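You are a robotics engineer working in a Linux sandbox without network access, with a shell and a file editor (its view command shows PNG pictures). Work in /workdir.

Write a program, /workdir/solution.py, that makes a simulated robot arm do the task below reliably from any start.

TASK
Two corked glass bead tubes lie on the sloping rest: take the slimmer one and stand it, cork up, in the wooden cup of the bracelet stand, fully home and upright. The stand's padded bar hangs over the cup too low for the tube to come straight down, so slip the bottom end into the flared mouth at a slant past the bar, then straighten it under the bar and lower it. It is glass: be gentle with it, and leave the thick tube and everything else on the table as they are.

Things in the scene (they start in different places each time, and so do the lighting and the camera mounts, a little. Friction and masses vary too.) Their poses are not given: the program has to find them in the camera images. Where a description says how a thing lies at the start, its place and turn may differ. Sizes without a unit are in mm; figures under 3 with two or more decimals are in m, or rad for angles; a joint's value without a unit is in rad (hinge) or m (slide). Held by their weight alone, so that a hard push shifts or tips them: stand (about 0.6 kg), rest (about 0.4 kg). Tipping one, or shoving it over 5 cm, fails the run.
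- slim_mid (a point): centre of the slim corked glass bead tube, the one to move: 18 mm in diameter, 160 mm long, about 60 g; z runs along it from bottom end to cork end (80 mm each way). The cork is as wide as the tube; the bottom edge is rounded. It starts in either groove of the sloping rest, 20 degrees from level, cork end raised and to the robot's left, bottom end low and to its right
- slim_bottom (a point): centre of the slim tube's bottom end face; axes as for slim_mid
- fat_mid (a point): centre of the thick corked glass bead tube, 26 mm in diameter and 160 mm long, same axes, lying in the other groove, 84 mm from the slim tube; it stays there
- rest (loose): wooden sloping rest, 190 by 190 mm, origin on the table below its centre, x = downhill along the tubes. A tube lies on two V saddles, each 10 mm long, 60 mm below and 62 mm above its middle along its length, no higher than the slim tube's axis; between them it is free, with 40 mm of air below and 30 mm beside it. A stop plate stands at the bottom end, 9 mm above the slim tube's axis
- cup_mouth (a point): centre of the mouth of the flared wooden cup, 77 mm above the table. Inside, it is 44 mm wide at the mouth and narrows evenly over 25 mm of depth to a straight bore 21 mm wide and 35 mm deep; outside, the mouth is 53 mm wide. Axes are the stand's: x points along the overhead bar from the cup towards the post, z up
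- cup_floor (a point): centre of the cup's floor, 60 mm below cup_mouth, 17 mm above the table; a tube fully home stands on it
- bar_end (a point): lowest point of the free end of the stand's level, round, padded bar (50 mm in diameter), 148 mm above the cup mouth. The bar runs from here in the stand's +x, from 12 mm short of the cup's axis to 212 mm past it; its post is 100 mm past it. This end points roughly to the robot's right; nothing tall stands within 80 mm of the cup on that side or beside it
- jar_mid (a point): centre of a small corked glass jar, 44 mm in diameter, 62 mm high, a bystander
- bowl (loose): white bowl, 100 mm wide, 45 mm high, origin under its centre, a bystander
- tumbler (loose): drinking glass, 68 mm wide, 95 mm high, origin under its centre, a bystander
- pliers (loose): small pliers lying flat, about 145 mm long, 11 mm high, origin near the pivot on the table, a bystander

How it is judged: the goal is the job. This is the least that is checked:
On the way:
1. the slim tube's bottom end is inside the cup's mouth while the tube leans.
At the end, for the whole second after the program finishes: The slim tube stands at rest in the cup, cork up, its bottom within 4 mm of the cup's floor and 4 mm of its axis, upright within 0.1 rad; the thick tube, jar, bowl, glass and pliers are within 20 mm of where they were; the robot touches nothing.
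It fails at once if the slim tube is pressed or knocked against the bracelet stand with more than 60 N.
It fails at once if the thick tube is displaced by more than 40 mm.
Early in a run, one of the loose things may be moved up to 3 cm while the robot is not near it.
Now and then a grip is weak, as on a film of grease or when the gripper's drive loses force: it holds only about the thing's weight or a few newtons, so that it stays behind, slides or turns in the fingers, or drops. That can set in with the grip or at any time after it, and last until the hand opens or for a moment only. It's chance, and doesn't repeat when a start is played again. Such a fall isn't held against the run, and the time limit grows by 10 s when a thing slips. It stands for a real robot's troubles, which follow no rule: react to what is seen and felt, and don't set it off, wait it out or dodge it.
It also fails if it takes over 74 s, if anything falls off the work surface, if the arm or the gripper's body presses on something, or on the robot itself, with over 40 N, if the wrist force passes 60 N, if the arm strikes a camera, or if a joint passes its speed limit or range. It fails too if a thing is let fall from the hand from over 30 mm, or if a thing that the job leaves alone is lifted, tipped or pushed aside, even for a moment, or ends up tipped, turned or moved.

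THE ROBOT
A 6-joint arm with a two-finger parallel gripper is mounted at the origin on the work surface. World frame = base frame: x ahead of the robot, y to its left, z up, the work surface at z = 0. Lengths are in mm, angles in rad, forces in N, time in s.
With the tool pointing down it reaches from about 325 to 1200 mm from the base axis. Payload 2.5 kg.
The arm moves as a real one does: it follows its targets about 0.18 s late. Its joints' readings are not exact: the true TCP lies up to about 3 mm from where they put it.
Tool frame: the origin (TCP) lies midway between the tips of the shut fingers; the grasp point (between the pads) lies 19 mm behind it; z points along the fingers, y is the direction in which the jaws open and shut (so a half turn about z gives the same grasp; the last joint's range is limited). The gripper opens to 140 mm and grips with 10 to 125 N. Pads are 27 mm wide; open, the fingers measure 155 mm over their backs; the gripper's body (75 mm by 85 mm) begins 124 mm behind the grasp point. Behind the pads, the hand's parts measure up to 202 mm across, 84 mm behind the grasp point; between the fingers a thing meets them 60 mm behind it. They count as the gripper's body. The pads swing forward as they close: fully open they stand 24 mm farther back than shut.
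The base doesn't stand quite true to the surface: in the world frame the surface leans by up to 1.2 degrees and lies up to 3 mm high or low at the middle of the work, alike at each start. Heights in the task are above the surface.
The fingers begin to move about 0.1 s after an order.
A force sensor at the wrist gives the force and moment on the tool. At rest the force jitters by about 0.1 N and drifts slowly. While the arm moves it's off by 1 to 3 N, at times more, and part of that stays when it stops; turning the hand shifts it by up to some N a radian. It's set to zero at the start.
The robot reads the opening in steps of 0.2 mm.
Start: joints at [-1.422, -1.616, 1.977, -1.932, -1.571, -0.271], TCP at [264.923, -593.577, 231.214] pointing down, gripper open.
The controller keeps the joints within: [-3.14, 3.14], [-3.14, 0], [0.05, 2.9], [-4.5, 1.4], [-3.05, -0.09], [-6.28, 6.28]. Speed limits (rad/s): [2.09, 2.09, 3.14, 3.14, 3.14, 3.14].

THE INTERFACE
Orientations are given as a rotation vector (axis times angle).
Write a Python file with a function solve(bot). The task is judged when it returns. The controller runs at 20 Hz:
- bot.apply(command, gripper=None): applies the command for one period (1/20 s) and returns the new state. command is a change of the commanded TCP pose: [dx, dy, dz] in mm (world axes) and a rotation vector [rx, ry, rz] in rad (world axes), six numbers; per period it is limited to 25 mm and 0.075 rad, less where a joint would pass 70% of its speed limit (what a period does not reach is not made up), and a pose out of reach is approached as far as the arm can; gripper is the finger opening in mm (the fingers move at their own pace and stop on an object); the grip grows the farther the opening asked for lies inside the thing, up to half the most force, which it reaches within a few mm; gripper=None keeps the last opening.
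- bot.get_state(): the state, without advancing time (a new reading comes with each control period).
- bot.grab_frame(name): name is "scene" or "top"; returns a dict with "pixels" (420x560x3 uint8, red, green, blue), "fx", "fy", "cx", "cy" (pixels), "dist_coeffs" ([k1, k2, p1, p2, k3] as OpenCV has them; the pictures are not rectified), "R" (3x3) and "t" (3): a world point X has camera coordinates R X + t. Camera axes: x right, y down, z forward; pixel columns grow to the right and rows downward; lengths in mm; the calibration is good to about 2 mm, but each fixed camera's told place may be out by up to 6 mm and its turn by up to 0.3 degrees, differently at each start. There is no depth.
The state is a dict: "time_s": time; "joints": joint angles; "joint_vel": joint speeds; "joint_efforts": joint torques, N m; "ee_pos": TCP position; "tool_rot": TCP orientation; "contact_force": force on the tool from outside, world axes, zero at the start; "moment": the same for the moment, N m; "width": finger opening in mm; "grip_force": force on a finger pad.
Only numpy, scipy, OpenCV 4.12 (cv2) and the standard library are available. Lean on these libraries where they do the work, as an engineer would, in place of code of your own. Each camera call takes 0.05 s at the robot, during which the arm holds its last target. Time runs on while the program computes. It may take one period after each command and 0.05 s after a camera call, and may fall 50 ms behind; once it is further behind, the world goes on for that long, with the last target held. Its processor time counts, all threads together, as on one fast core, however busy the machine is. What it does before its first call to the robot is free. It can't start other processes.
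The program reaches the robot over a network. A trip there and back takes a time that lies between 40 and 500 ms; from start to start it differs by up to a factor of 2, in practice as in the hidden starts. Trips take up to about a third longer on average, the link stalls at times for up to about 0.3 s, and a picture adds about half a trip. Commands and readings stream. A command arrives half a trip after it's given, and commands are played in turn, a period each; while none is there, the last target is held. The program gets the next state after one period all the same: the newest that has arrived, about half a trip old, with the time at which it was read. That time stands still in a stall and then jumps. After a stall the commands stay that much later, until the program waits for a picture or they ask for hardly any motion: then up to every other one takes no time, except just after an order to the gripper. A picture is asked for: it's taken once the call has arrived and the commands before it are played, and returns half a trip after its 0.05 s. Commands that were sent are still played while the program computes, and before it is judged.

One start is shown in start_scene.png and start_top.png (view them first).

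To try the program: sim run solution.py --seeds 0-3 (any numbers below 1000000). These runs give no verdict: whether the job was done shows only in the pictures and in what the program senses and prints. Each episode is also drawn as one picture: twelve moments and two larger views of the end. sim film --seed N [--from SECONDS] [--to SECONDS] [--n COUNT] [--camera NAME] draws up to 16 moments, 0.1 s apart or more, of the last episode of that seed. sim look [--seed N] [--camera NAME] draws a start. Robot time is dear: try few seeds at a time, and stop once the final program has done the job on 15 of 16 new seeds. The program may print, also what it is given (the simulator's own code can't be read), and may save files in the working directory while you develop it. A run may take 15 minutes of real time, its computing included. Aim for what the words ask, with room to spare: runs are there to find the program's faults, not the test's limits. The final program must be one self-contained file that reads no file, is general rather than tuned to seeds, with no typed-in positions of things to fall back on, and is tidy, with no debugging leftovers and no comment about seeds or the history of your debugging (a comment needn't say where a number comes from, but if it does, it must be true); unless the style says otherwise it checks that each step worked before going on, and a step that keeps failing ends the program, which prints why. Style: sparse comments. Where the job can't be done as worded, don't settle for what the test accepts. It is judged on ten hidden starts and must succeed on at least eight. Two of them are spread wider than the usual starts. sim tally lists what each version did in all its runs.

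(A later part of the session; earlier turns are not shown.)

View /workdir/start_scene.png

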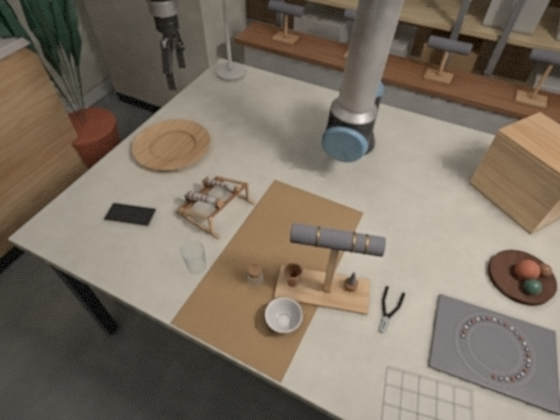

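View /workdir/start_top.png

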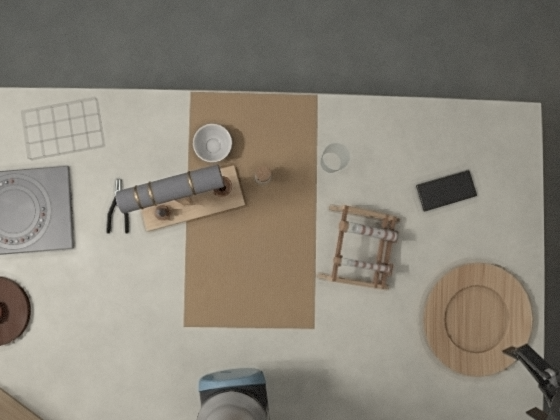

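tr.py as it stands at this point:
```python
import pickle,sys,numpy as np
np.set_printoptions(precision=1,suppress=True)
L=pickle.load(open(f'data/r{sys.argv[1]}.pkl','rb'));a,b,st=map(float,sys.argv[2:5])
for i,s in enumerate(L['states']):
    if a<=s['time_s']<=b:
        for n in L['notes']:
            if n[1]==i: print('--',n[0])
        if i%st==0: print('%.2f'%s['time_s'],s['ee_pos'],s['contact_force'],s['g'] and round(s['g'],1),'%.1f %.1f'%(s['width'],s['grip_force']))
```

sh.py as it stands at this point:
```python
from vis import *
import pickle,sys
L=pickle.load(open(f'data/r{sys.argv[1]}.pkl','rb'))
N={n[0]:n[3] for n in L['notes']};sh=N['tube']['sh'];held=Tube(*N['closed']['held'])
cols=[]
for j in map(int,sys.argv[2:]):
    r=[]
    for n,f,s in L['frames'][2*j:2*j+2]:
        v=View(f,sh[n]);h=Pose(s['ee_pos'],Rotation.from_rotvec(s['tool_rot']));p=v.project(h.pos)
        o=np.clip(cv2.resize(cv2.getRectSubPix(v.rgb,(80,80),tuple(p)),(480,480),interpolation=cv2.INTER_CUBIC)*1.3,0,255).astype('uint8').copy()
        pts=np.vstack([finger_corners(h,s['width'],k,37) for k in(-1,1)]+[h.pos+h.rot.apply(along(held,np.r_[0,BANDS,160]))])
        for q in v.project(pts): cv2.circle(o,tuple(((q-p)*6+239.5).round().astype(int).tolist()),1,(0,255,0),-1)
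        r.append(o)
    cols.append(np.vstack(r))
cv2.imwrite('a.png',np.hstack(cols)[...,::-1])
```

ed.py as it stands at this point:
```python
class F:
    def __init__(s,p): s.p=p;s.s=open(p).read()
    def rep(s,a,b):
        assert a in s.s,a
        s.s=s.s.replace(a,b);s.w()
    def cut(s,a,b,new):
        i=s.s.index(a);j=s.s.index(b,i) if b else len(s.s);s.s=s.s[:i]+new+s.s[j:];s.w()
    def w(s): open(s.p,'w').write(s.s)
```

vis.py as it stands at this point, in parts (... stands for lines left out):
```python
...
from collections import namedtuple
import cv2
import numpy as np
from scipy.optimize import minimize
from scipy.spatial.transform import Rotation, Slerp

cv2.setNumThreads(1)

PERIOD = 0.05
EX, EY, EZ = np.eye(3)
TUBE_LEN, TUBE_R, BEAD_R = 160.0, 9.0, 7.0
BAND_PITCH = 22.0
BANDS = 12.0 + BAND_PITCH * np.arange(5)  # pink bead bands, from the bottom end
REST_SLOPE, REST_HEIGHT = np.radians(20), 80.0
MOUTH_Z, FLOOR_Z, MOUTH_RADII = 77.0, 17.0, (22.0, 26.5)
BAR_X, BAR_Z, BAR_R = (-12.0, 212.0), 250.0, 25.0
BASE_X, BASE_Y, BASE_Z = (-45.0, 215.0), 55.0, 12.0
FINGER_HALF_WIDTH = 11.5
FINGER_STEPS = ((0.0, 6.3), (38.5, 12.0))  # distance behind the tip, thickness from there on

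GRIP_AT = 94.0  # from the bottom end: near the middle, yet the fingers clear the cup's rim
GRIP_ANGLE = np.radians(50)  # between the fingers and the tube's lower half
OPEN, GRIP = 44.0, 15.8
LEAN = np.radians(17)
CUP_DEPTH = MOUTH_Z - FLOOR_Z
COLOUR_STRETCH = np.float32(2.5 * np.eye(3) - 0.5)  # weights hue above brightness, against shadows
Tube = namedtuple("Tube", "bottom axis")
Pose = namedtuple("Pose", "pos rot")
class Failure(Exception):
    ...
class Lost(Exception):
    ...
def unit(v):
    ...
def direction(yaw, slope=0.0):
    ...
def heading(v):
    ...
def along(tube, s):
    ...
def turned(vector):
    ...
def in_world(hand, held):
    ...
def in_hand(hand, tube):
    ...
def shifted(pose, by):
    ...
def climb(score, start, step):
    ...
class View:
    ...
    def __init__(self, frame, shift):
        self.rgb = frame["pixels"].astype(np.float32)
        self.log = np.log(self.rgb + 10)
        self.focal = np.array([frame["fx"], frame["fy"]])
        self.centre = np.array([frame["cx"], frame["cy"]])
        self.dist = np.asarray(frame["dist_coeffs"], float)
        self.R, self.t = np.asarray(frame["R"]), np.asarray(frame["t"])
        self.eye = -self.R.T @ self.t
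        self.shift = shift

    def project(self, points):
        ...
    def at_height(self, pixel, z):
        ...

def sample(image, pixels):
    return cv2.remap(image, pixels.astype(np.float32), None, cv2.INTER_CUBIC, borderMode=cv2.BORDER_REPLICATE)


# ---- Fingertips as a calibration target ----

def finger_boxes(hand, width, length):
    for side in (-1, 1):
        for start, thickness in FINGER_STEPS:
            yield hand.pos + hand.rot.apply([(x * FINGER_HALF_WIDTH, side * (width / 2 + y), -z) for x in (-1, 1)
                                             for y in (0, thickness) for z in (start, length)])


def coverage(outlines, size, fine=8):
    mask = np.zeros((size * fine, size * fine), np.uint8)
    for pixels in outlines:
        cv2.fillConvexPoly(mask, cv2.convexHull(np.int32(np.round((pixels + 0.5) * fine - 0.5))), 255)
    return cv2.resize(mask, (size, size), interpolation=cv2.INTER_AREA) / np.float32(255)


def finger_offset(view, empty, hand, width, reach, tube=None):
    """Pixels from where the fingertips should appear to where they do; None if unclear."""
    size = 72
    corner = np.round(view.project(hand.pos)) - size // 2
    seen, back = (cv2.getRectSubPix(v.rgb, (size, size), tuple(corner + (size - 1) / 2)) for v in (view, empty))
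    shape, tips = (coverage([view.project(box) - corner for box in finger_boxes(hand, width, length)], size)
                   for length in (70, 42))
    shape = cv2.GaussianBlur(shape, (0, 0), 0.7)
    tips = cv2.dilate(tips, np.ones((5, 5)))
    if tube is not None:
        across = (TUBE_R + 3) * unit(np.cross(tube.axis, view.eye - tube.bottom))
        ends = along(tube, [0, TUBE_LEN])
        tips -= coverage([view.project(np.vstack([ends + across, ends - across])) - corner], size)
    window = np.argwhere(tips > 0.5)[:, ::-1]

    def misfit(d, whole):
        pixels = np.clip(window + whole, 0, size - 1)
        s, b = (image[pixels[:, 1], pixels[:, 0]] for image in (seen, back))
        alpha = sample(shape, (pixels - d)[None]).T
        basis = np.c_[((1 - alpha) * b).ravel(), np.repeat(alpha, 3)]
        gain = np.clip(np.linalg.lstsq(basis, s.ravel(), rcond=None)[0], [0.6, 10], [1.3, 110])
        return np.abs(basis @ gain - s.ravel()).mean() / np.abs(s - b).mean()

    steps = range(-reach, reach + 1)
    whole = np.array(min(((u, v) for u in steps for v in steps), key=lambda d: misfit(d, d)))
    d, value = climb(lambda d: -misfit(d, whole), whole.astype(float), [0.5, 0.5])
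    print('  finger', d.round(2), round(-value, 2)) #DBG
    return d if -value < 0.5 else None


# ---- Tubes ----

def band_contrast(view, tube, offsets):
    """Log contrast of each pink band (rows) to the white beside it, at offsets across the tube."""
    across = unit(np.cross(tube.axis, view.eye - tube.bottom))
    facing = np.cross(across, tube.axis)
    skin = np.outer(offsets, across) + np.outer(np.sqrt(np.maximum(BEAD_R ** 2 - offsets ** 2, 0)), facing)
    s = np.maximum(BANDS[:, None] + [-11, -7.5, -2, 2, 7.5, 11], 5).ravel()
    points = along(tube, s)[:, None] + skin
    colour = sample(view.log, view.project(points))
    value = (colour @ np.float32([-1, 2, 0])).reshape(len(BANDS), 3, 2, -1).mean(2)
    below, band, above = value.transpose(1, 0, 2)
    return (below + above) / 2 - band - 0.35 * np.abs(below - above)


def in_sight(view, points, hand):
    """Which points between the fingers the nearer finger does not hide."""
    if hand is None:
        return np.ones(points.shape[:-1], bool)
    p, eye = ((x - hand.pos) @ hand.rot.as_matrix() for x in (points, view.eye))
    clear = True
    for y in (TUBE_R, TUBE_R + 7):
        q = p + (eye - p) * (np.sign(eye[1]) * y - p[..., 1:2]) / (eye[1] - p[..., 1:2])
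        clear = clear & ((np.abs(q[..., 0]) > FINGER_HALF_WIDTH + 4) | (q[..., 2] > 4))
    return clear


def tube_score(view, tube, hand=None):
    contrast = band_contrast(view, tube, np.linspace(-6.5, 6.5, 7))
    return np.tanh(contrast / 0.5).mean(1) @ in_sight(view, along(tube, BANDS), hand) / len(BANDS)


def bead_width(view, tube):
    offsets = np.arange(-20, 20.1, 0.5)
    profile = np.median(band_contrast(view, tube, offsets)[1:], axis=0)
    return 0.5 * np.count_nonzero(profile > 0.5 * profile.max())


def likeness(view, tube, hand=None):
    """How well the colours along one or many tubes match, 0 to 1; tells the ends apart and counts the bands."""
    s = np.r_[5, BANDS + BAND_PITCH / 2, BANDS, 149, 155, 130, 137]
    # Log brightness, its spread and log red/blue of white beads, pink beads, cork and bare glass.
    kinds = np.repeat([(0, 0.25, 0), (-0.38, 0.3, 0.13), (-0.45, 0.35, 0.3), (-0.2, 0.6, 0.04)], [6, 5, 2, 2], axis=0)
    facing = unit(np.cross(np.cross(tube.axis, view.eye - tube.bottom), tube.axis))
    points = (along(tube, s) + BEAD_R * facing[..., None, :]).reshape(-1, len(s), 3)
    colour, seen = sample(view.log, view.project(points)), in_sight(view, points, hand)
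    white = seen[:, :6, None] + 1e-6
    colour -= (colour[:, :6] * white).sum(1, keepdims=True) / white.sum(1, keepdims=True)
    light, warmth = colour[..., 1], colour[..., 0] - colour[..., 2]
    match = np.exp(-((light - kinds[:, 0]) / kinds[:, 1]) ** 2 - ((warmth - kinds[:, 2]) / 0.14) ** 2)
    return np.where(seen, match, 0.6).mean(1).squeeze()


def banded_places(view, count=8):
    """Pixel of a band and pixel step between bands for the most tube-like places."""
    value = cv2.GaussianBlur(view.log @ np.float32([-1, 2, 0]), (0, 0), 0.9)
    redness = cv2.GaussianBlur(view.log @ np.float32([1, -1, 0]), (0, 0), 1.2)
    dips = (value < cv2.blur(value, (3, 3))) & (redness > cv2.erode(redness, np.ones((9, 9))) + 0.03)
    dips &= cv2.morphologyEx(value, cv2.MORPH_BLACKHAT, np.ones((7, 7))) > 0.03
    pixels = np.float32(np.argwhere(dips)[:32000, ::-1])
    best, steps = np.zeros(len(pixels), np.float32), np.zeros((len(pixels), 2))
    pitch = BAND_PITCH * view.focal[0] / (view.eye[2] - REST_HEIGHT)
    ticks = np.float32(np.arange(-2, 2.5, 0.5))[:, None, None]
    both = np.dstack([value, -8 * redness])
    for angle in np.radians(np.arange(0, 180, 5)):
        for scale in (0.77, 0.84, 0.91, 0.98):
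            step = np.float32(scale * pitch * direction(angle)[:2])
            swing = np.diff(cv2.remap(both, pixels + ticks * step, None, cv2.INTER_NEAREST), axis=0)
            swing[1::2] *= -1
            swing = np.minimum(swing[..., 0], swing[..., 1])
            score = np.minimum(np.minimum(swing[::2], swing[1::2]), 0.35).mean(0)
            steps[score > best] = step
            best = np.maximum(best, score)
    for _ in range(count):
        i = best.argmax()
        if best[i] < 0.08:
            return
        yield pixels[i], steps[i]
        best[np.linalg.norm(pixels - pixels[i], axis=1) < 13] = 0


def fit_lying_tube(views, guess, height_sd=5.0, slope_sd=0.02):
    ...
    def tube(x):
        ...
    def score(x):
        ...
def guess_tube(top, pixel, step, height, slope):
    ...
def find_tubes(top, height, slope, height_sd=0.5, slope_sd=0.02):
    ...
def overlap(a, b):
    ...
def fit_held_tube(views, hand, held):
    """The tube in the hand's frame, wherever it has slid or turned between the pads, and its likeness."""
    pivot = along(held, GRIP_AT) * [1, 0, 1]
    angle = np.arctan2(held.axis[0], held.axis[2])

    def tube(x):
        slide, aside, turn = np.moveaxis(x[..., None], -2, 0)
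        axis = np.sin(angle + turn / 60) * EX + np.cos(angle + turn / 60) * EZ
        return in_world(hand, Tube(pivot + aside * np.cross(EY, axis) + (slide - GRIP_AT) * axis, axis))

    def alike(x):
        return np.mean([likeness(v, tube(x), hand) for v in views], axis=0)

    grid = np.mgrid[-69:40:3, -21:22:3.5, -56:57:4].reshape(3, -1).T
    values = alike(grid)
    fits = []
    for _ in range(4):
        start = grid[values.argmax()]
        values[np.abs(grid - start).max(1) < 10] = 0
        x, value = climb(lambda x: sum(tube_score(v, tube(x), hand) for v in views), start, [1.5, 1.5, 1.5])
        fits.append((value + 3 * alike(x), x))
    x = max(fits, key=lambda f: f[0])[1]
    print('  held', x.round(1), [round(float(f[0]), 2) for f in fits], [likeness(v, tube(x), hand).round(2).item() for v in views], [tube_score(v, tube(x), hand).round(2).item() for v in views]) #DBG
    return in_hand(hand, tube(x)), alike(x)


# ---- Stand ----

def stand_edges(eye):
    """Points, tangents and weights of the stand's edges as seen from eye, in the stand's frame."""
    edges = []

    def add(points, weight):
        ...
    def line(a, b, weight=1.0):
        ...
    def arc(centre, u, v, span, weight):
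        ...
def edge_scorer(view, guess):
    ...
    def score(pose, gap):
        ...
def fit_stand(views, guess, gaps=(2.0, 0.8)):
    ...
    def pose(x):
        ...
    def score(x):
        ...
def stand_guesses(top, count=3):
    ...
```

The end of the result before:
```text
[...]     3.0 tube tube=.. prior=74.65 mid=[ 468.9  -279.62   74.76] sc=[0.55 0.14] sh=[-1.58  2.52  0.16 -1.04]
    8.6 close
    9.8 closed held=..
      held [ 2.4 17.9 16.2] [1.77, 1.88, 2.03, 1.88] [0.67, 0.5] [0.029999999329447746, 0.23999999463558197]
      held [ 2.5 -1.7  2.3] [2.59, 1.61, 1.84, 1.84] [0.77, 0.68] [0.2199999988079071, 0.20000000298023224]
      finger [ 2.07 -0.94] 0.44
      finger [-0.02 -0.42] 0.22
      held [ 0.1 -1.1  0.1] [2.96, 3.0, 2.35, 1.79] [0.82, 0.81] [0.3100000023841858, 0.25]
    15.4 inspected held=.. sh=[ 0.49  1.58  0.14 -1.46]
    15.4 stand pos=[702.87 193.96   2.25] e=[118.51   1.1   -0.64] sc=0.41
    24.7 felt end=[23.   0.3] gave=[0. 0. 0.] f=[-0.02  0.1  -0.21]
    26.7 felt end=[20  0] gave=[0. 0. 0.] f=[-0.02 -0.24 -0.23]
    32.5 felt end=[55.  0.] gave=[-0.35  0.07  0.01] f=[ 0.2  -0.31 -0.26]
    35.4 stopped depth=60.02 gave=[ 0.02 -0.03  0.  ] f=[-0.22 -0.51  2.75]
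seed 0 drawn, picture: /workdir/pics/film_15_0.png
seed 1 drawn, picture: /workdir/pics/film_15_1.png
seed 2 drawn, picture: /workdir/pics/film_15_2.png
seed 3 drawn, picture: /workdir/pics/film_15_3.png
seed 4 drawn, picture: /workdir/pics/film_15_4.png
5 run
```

```bash
cd /workdir; python3 tr.py 3 8.8 12 2; python3 tr.py 1 7.5 11.5 3; cat > sh.py <<'E'
from vis import *
import pickle,sys
cols=[]
for a in sys.argv[1:]:
    sd,j=map(int,a.split(':'))
    L=pickle.load(open(f'data/r{sd}.pkl','rb'))
    N={n[0]:n[3] for n in L['notes']};k='inspected' if 'inspected' in N and j>1 else 'tube'
    sh=N[k]['sh'].reshape(2,2);held=Tube(*N[k]['held']) if k!='tube' else None
    r=[]
    for (n,f,s),d in zip(L['frames'][2*j:2*j+2],sh):
        v=View(f,d);h=Pose(s['ee_pos'],Rotation.from_rotvec(s['tool_rot']));p=v.project(h.pos)
        o=np.clip(cv2.resize(cv2.getRectSubPix(v.rgb,(96,96),tuple(p)),(384,384),interpolation=cv2.INTER_CUBIC)*1.3,0,255).astype('uint8').copy()
        pts=np.vstack(list(finger_boxes(h,s['width'],38.5))+([along(in_world(h,held),np.r_[0,BANDS,160])] if held else []))
        for q in v.project(pts): cv2.circle(o,tuple(((q-p)*4+191.5).round().astype(int).tolist()),1,(0,255,0),-1)
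        r.append(o)
    cols.append(np.vstack(r))
cv2.imwrite('a.png',np.hstack(cols)[...,::-1])
E
python3 sh.py 1:1 1:3 4:2 4:3 2:2
```

View /workdir/a.png

View /workdir/pics/film_15_3.png

```text
8.88 [ 603.  -304.4   61.4] [-0.  -0.3 -0.3] 25.8 33.4 0.0
8.98 [ 603.  -304.4   61.4] [ 0.  -0.3 -0.3] 22.4 29.6 0.0
9.07 [ 603.  -304.4   61.4] [ 0.  -0.1 -0.4] 19.1 27.4 0.0
9.18 [ 603.  -304.4   61.4] [-0.  -0.3 -0.4] 15.8 22.9 0.0
9.29 [ 603.2 -304.5   61.6] [ 0.  -0.5  0.3] 15.8 19.4 0.0
9.38 [ 603.1 -304.5   61.5] [-1.   1.5  3.7] 15.8 16.9 22.6
9.48 [ 603.1 -304.5   61.6] [-0.8  0.7  2.1] 15.8 16.8 26.1
9.59 [ 603.1 -304.5   61.6] [-0.6  0.4  1.8] 15.8 16.8 26.1
-- closed
9.68 [ 603.  -304.5   61.5] [ 0.3 -0.8 -0.4] 15.8 17.7 5.9
9.78 [ 603.  -304.5   61.5] [ 0.3 -0.4 -0.1] 15.8 17.9 2.6
9.88 [ 603.  -304.5   61.5] [ 0.4 -0.5 -0. ] 15.8 17.9 2.5
9.97 [ 603.  -304.5   61.6] [ 0.6 -0.2 -0.8] 15.8 17.9 2.5
10.07 [ 602.9 -304.4   63. ] [ 0.9  0.3 -1.3] 15.8 17.9 2.5
10.18 [ 602.8 -304.3   68.1] [ 0.2 -0.2 -1.5] 15.8 17.9 2.2
10.28 [ 602.9 -304.4   79.5] [ 0.5 -1.3 -1.1] 15.8 17.9 1.6
10.39 [ 603.  -304.4   96.9] [ 0.   0.9 -1.3] 15.8 15.9 0.0
10.47 [ 603.2 -304.3  111.4] [-0.5 -0.4 -1.1] 15.8 15.9 0.0
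7.63 [ 479.4 -330.8   77.4] [-0.5  0.3  0.6] 44.0 44.0 0.0
7.78 [ 479.2 -333.3   70.7] [-0.3  0.   1.1] 44.0 44.0 0.0
7.92 [ 479.  -336.6   61.9] [-0.6 -0.2  0.8] 44.0 44.0 0.0
8.08 [ 478.8 -340.3   52.1] [-0.6  0.5  0.7] 44.0 44.0 0.0
8.23 [ 478.6 -343.9   42.8] [-0.5  0.7 -0.2] 44.0 44.0 0.0
8.38 [ 478.4 -346.9   34.7] [-0.4  0.1  1. ] 44.0 44.0 0.0
8.53 [ 478.3 -349.2   28.5] [-0.6  0.2  0.1] 44.0 44.0 0.0
8.68 [ 478.2 -350.1   26.3] [-0.4  0.2  0.1] 44.0 44.0 0.0
-- close
8.82 [ 478.2 -350.3   25.8] [-0.4  0.2  0.4] 40.7 44.0 0.0
8.98 [ 478.3 -350.3   25.7] [-0.5  0.4  0.4] 35.7 44.0 0.0
9.13 [ 478.3 -350.4   25.7] [-0.4  0.3  0.3] 30.8 40.8 0.0
9.28 [ 478.3 -350.4   25.7] [-0.4  0.4  0.4] 25.8 35.9 0.0
9.43 [ 478.3 -350.4   25.7] [-0.5  0.4  0.4] 20.8 31.0 0.0
9.58 [ 478.3 -350.4   25.7] [-0.5  0.3  0.4] 15.8 25.9 0.0
9.73 [ 478.3 -350.4   25.8] [0.3 0.2 0.8] 15.8 20.9 0.4
9.88 [ 478.4 -350.5   25.8] [-0.5  0.2  2.1] 15.8 17.1 34.0
10.03 [ 478.4 -350.5   25.9] [-0.4  0.3  1.9] 15.8 17.1 34.1
-- closed
10.16 [ 478.4 -350.5   25.9] [-0.4  0.2  1.9] 15.8 17.1 34.1
10.33 [ 478.4 -350.5   25.9] [-0.4  0.3  1.8] 15.8 17.1 34.1
10.48 [ 478.2 -350.4   26.2] [-0.3 -0.1 -0.1] 15.8 17.1 33.8
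10.63 [ 478.1 -350.2   31.2] [-0.1  0.1 -2. ] 15.8 17.1 33.7
10.78 [ 478.1 -350.2   46.9] [-1.   1.2 -1.4] 15.8 17.1 33.7
10.93 [ 478.5 -350.3   74.2] [ 0.2  0.1 -0.4] 15.8 17.1 33.7
11.07 [ 479.9 -347.9  101.5] [-1.5  0.1  0.7] 15.8 17.1 33.7
11.23 [ 485.7 -334.5  122.8] [-0.4  0.8  0.7] 15.8 17.1 33.7
11.38 [ 495.2 -312.3  130.5] [-0.6 -0.2  0.5] 15.8 17.1 33.7
```

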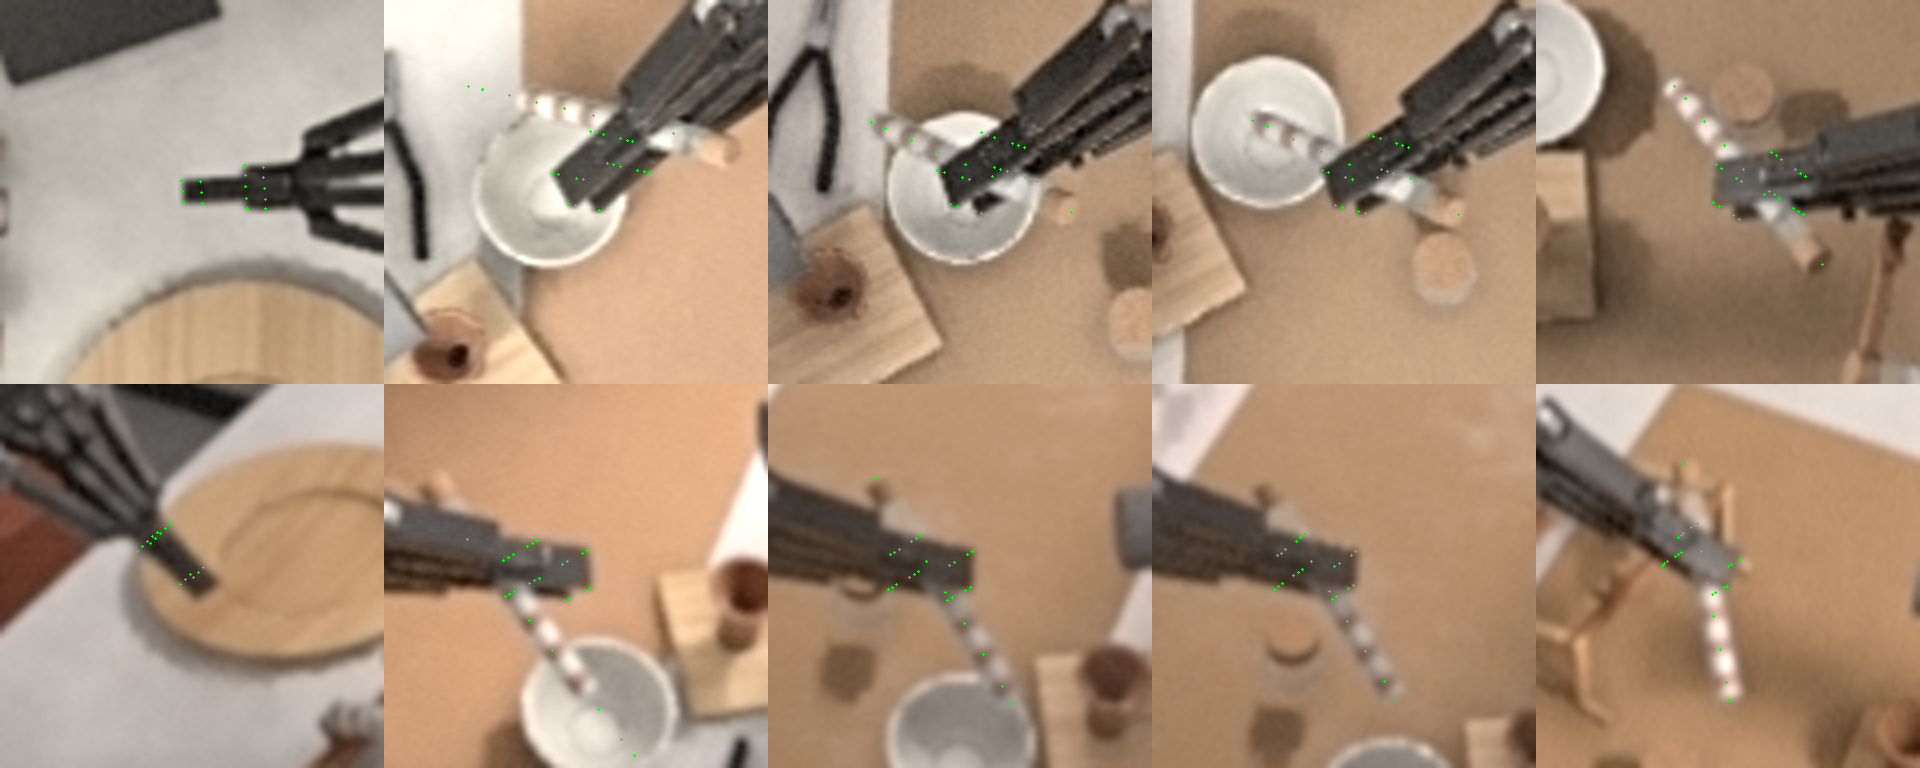

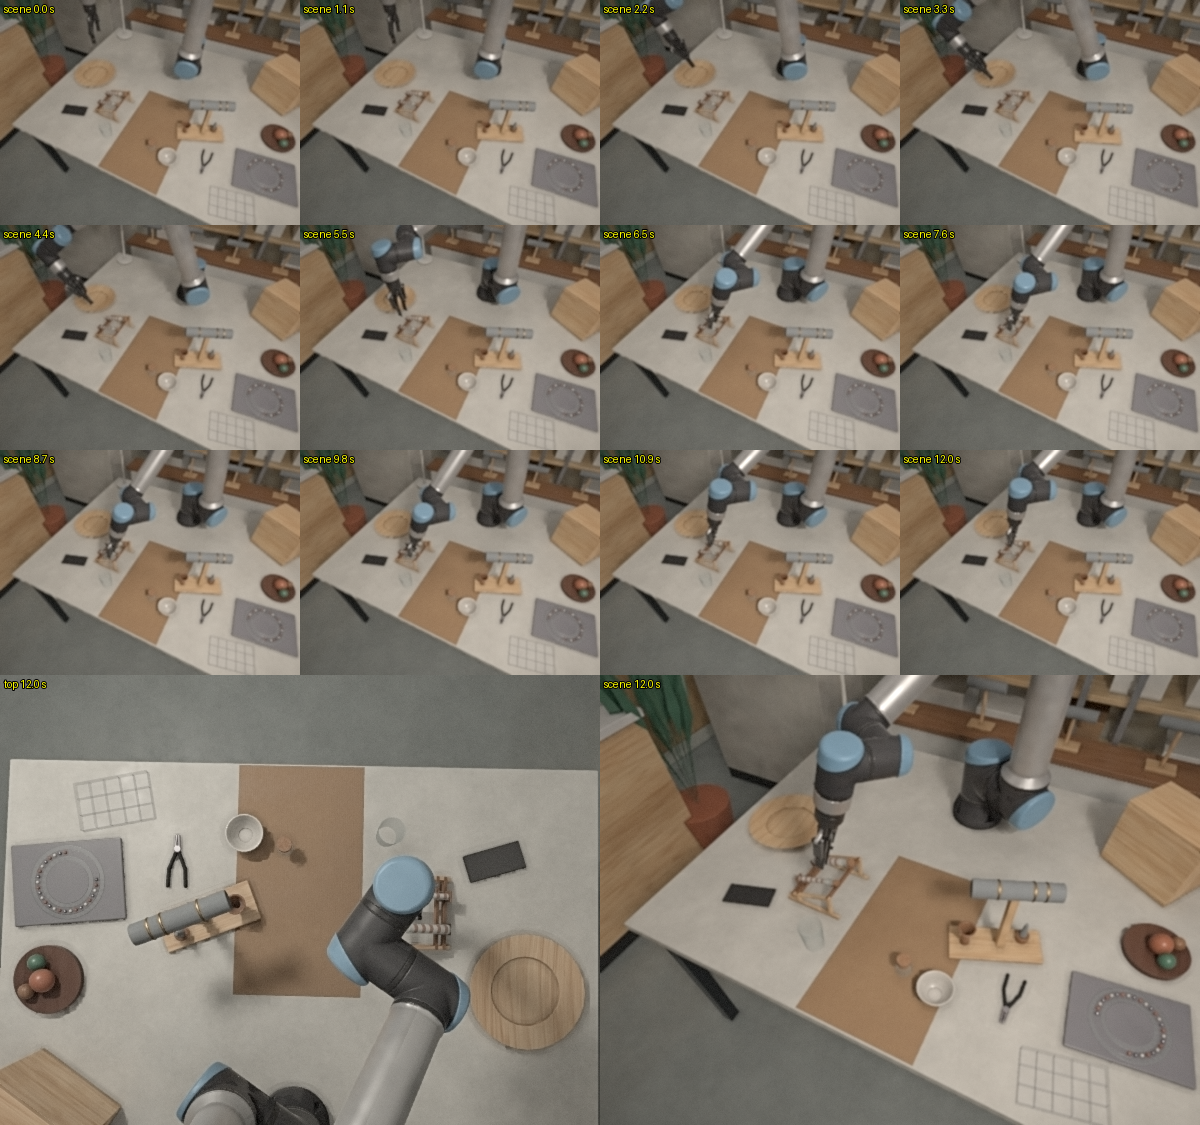

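```bash
cd /workdir; cat > sh2.py <<'E'
from vis import *
import pickle,sys
rows=[]
for sd in (0,2,4,1):
    L=pickle.load(open(f'data/r{sd}.pkl','rb'));N={n[0]:n[3] for n in L['notes']}
    sh=N['inspected']['sh'].reshape(2,2);held=Tube(*N['inspected']['held']);r=[]
    for j,k in((-4,1),(-3,1),(-2,1),(-1,1),(-1,0)):
        n,f,s=L['frames'][2*j+k];v=View(f,sh[k]);h=Pose(s['ee_pos'],Rotation.from_rotvec(s['tool_rot']));p=v.project(N['stand']['pos']+[0,-20,130])
        o=np.clip(cv2.resize(cv2.getRectSubPix(v.rgb,(72,72),tuple(p)),(360,360),interpolation=cv2.INTER_CUBIC)*1.3,0,255).astype('uint8').copy()
        if j<-1: tb=in_world(h,held)
        for q in v.project(along(tb,np.r_[0,BANDS,160])): cv2.circle(o,tuple(((q-p)*5+179.5).round().astype(int).tolist()),1,(0,255,0),-1)
        r.append(o)
    rows.append(np.hstack(r))
cv2.imwrite('a.png',np.vstack(rows)[...,::-1])
E
python3 sh2.py; mkdir -p old; cp data/r?.pkl old/
```

View /workdir/a.png

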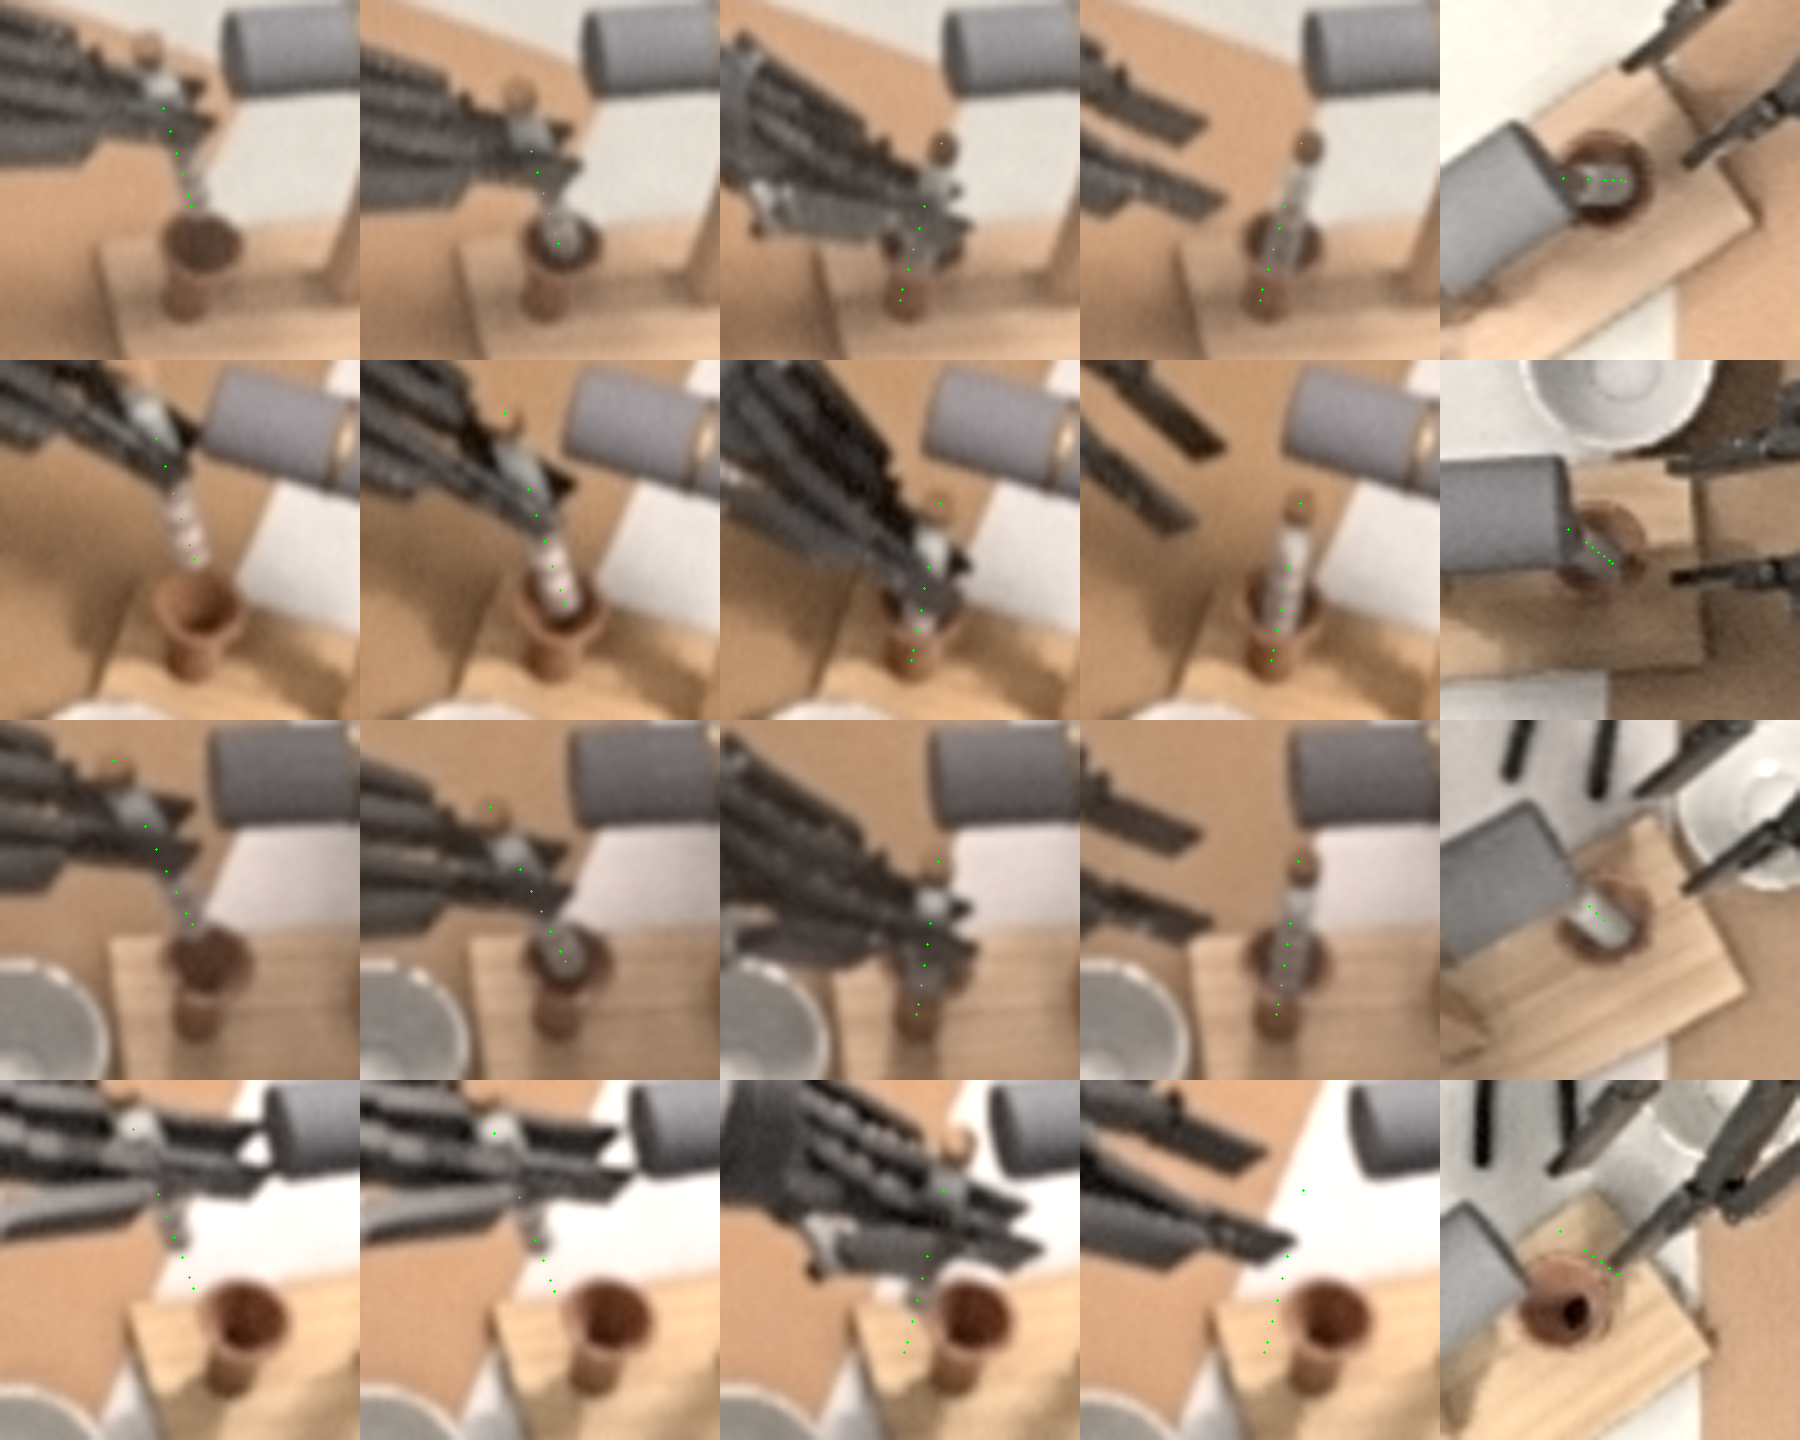

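```bash
cd /workdir; export OMP_NUM_THREADS=1; python3 - <<'E'
from ed import F
f=F('vis.py')
f.cut("def finger_boxes","def coverage",'''def finger_boxes(hand, width, length, ahead=0.0):
    for side in (-1, 1):
        for start, thickness in FINGER_STEPS:
            yield hand.pos + hand.rot.apply([(x * FINGER_HALF_WIDTH, side * (width / 2 + y), -z) for x in (-1, 1)
                                             for y in (0, thickness) for z in (start or -ahead, length)])


''')
f.cut("    shape, tips = (","    if tube is not None",'''
    def drawn(boxes):
        return coverage([view.project(box) - corner for box in boxes], size)

    boxes = list(finger_boxes(hand, width, 70))
    near = boxes[2:] if hand.rot.apply(EY) @ (view.eye - hand.pos) > 0 else boxes[:2]
    finger_back = drawn(box[[2, 3, 6, 7]] for box in near)
    shape = cv2.GaussianBlur(np.dstack([finger_back, drawn(boxes) - finger_back]), (0, 0), 0.7)
    tips = cv2.dilate(drawn(finger_boxes(hand, width, 42, ahead=3 * reach)), np.ones((5, 5)))
''')
f.rep("coverage([view.project(np.vstack([ends + across, ends - across])) - corner], size)","drawn([np.vstack([ends + across, ends - across])])")
f.cut("        alpha = sample(shape","    print('  finger'",'''        alpha = np.repeat(sample(shape, (pixels - d)[None])[0], 3, axis=0)
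        basis = np.c_[(1 - alpha.sum(1)) * b.ravel(), alpha]
        gain = np.clip(np.linalg.lstsq(basis, s.ravel(), rcond=None)[0], [0.6, 15, 15], [1.3, 130, 85])
        return np.abs(basis @ gain - s.ravel()).mean() / np.abs(s - b).mean()

    steps = range(-reach, reach + 1)
    starts = np.array(sorted(((u, v) for u in steps for v in steps), key=lambda d: misfit(d, d))[:3])
    d, value = max((climb(lambda d: -misfit(d, whole), whole * 1.0, [0.5, 0.5]) for whole in starts),
                   key=lambda fit: fit[1])
''')
f.rep("return d if -value < 0.5 else None","return d if -value < 0.45 and np.abs(d).max() < reach + 0.5 else None")
f.cut("def band_contrast","def in_sight",'''def band_contrast(view, tube, offsets):
    """Log contrast of each pink band to the white beside it; axes: tube, band, offset across the tube."""
    bottom, axis = (v.reshape(-1, 1, 1, 3) for v in tube)
    across = unit(np.cross(axis, view.eye - bottom))
    bulge = np.sqrt(np.maximum(BEAD_R ** 2 - offsets ** 2, 0))
    s = np.maximum(BANDS[:, None] + [-11, -7.5, -2, 2, 7.5, 11], 5).reshape(-1, 1, 1)
    points = bottom + s * axis + (offsets[:, None] * across + bulge[:, None] * np.cross(across, axis))
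    value = sample(view.paleness, view.project(points.reshape(len(points), -1, 3)))
    below, band, above = np.moveaxis(value.reshape(len(points), len(BANDS), 3, 2, -1).mean(3), 2, 0)
    return (below + above) / 2 - band - 0.35 * np.abs(below - above)


''')
f.rep("        self.focal =","        self.paleness = self.log @ np.float32([-1, 2, 0])\n        self.warmth = self.log @ np.float32([1, 0, -1])\n        self.focal =")
f.rep("cv2.GaussianBlur(view.log @ np.float32([-1, 2, 0]),","cv2.GaussianBlur(view.paleness,")
f.cut("def tube_score","def bead_width",'''def tube_score(view, tube, hand=None):
    contrast = np.tanh(band_contrast(view, tube, np.linspace(-6.5, 6.5, 7)) / 0.5).mean(2)
    return (contrast * in_sight(view, along(tube, BANDS), hand)).mean(1).squeeze()


''')
f.rep("offsets)[1:], axis=0)","offsets)[0, 1:], axis=0)")
f.cut("    colour -= (colour[:, :6]","    light, warmth",'''    white = (colour[:, :6] * white).sum(1, keepdims=True) / white.sum(1, keepdims=True)
    white[..., 0] = np.minimum(white[..., 0], white[..., 2] + 0.2)
    colour -= white
''')
f.cut("    grid = np.mgrid[-69","    x = max(fits",'''    def banded(x):
        return sum(tube_score(v, tube(x), hand) for v in views)

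    def merit(x):
        return banded(x) + 2 * alike(x)

    grid = np.mgrid[-69:40:3, -21:22:3.5, -56:57:4].reshape(3, -1).T
    grid = grid[np.argsort(-alike(grid))[:800]]
    values, starts = merit(grid), [np.zeros(3)]
    for _ in range(3):
        starts.append(grid[values.argmax()])
        values[np.abs(grid - starts[-1]).max(1) < 10] = 0
    fits = [climb(banded, start, [1.5, 1.5, 1.5])[0] for start in starts]
''')
f.rep("x = max(fits, key=lambda f: f[0])[1]","x = max(fits, key=merit)")
f.rep("[round(float(f[0]), 2) for f in fits]","[round(float(merit(f)), 2) for f in fits]")
f.rep("return in_hand(hand, tube(x)), alike(x)","return in_hand(hand, tube(x)) if alike(x) > 0.62 and banded(x) > 0.25 else None")
f.rep("between the pads, and its likeness.","between the pads; None if unclear.")
f.rep("# ---- Stand ----",'''def fit_stray_tube(views, seen, ground):
    """Height and slope of a fallen tube, given how it looks from above; also the fit's merit."""
    top = views[0]
    ends = top.project(along(seen, BANDS[[1, 3]]))
    guesses = [guess_tube(top, ends.mean(0), (ends[1] - ends[0]) / 2, ground + TUBE_R + lift, slope)
               for slope in np.radians(np.arange(-35, 36, 5))
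               for lift in np.arange(TUBE_LEN / 2 * abs(np.sin(slope)), 110, 4)]

    def merit(tube):
        on_table = np.abs(along(tube, [0, TUBE_LEN])[..., 2] - ground - TUBE_R).max(-1) < 5
        return sum(tube_score(v, tube) + likeness(v, tube) for v in views) + 0.1 * on_table

    best = guesses[merit(Tube(*np.swapaxes(guesses, 0, 1))).argmax()]
    tube, _ = fit_lying_tube(views, best, 1.0)
    return tube, merit(tube)


def cork_offset(view, tube):
    """How far beyond its expected place the brown cork begins, along the tube; inf if it is not on that line."""
    sight = unit(view.eye - along(tube, CORK_FROM))
    outline = CORK_FROM - TUBE_R * (sight @ tube.axis) / np.linalg.norm(np.cross(sight, tube.axis))
    offsets = np.arange(-50.0, 61.0)
    warmth = sample(view.warmth, view.project(along(tube, outline + offsets))[None])[0]
    rise = np.correlate(warmth, np.sign(np.arange(-14, 15)) / 14)
    print('  cork', offsets[14 + rise.argmax()], rise.max().round(2)) #DBG
    return offsets[14 + rise.argmax()] if rise.max() > 0.08 else np.inf


def tube_in_mouth(view, stand):
    """Whether the grey tube shows in the middle of the brown cup's mouth."""
    mouth = stand.pos + stand.rot.apply(MOUTH_Z * EZ)
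    across = unit(np.cross(EZ, view.eye - mouth))
    left, middle, right = sample(view.warmth, view.project(mouth + np.outer([-17, 0, 17], across))[None])[0]
    print('  mouth', np.round([left, middle, right], 2)) #DBG
    return middle < 0.3 and middle < min(left, right) - 0.04


def displacement(before, after, centre):
    """How far, in mm, the thing around centre has moved sideways between two pairs of pictures."""
    cell, reach = 2.0, 20
    ticks = np.arange(-140, 141, cell)
    grid = centre + np.dstack([*np.meshgrid(ticks, ticks), np.zeros((len(ticks),) * 2)])

    def detail(view):
        patch = sample(view.log, view.project(grid)) @ COLOUR_STRETCH
        return np.tanh((patch - cv2.GaussianBlur(patch, (0, 0), 5)) / 0.1)

    match = sum(cv2.matchTemplate(detail(b), detail(a)[reach:-reach, reach:-reach], cv2.TM_CCOEFF_NORMED)
                for a, b in zip(before, after))
    print('  displ', cv2.minMaxLoc(match)[1::2]) #DBG
    return cell * np.linalg.norm(np.subtract(cv2.minMaxLoc(match)[3], reach))


# ---- Stand ----''')
f.rep("TUBE_LEN, TUBE_R, BEAD_R = 160.0, 9.0, 7.0","TUBE_LEN, TUBE_R, BEAD_R, CORK_FROM = 160.0, 9.0, 7.0, 144.0")
f.rep("REST_SLOPE, REST_HEIGHT = np.radians(20), 80.0","REST_SLOPE, REST_HEIGHT, GROOVE_GAP = np.radians(20), 80.0, 84.0")
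E
cat > t4.py <<'E'
from vis import *
import pickle,time
np.set_printoptions(precision=2,suppress=True)
for sd in range(5):
    L=pickle.load(open(f'old/r{sd}.pkl','rb'));N={n[0]:n[3] for n in L['notes']};Fr=L['frames'];sh=np.zeros((2,2));print('SEED',sd)
    def V(j): return [View(Fr[2*j+k][1],sh[k]) for k in(0,1)]
    def H(j): s=Fr[2*j+1][2];return Pose(s['ee_pos'],turned(s['tool_rot']))
    sh+=[finger_offset(v,e,H(1),0,7) for v,e in zip(V(1),V(0))];s0=sh.copy()
    if sd==3: continue
    n=len(Fr)//2
    for j in range(2,n-4):
        sh[:]=s0;t=time.time();h0=Tube(*N['closed']['held'])
        if sd==1:h0=Tube(h0.bottom-40*EZ,h0.axis)
        h=fit_held_tube(V(j),H(j),h0);print(' t',time.time()-t)
        for v,e in zip(V(j),V(1)):
            d=finger_offset(v,e,H(j),18,2,in_world(H(j),h));v.shift+=0 if d is None else d
        h=fit_held_tube(V(j),H(j),h0)
        st=max((fit_stand(V(j),g) for g in stand_guesses(V(j)[0])),key=lambda f:f[1])[0];print(' ',st.pos,sh.ravel())
    cork_offset(V(n-4)[1],in_world(H(n-4),h))
    for j in(-4,-3,-2,-1):tube_in_mouth(V(n+j)[1],st)
    for j in(-2,-1):cork_offset(V(n+j)[1],in_world(st,Tube(17*EZ,EZ)))
E
python3 t4.py
```

```text
SEED 0
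  finger [-0.75 -1.77] 0.13
  finger [ 1.53 -2.38] 0.1
  held [-1.4 -1.4  1. ] [2.28, 2.31, 1.89, 1.81] [0.81, 0.84] [0.33000001311302185, 0.3199999928474426]
 t 0.3206639289855957
  finger [ 0.1  -0.25] 0.27
  finger [-1.05 -0.09] 0.3
  held [-2.4 -0.5  0.9] [2.31, 2.33, 1.88, 1.95] [0.82, 0.85] [0.3400000035762787, 0.3199999928474426]
  [531.33 196.52  -0.49] [-0.65 -2.02  0.47 -2.47]
  cork 2.0 0.26
  mouth [0.56 0.4  0.56]
  mouth [0.62 0.18 0.53]
  mouth [0.32 0.17 0.4 ]
  mouth [0.56 0.19 0.5 ]
  cork 5.0 0.24
  cork 8.0 0.25
SEED 1
  finger [-5.34  1.87] 0.12
  finger [0.76 1.97] 0.2
  held [ 1.3 -0.6  0.7] [2.1, 2.1, 1.73, 2.05] [0.79, 0.73] [0.30000001192092896, 0.27000001072883606]
 t 0.32131290435791016
  finger [1.53 0.1 ] 0.22
  finger [-0.81 -0.28] 0.2
  held [-1.9 -0.9 -0.5] [2.18, 2.18, 1.87, 1.76] [0.81, 0.76] [0.36000001430511475, 0.25]
  [667.63 207.26  -0.02] [-3.81  1.97 -0.05  1.7 ]
  held [ 1.3 -1.8 -0.3] [2.01, 1.93, 2.04, 1.82] [0.72, 0.77] [0.25, 0.30000001192092896]
 t 0.2685408592224121
  finger [1.65 0.13] 0.18
  finger [-0.92 -0.32] 0.21
  held [-1.7  1.8  0.7] [2.16, 2.1, 2.05, 1.91] [0.8, 0.76] [0.27000001072883606, 0.33000001311302185]
  [668.11 207.47   0.31] [-3.7   1.99 -0.17  1.65]
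  cork 2.0 0.28
  mouth [0.4  0.48 1.35]
  mouth [0.4  0.45 1.09]
  mouth [0.38 0.39 1.22]
  mouth [0.4  0.45 1.42]
  cork 17.0 0.04
  cork 34.0 0.0
SEED 2
  finger [-0.58 -2.75] 0.13
  finger [2.47 1.25] 0.14
  held [ 0.8 -1.5 -1. ] [2.37, 2.37, 2.37, 1.72] [0.85, 0.8] [0.3400000035762787, 0.3799999952316284]
 t 0.3045337200164795
  finger [0.14 0.1 ] 0.35
  finger [-0.83 -0.01] 0.38
  held [ 0.2 -0.7 -0.7] [2.34, 2.34, 2.36, 1.68] [0.85, 0.81] [0.3400000035762787, 0.36000001430511475]
  [639.68 168.68   1.48] [-0.44 -2.65  1.64  1.24]
  cork 1.0 0.27
  mouth [0.62 0.71 0.84]
  mouth [0.81 0.23 0.78]
  mouth [0.7  0.24 0.47]
  mouth [0.87 0.2  0.73]
  cork 4.0 0.31
  cork 5.0 0.33
SEED 3
  finger [ 1.29 -0.17] 0.13
  finger [-0.33  0.59] 0.16
SEED 4
  finger [-1.55  2.65] 0.14
  finger [ 0.19 -1.18] 0.16
  held [0.6 7.8 7. ] [1.31, 1.32, 1.31, 1.31] [0.25, 0.65] [0.11999999731779099, 0.30000001192092896]
 t 0.34047937393188477
Traceback (most recent call last):
  File "/workdir/t4.py", line 16, in <module>
    d=finger_offset(v,e,H(j),18,2,in_world(H(j),h));v.shift+=0 if d is None else d
                                  ~~~~~~~~^^^^^^^^
  File "/workdir/vis.py", line 66, in in_world
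    return Tube(hand.pos + hand.rot.apply(held.bottom), hand.rot.apply(held.axis))
                                          ^^^^^^^^^^^
AttributeError: 'NoneType' object has no attribute 'bottom'
```

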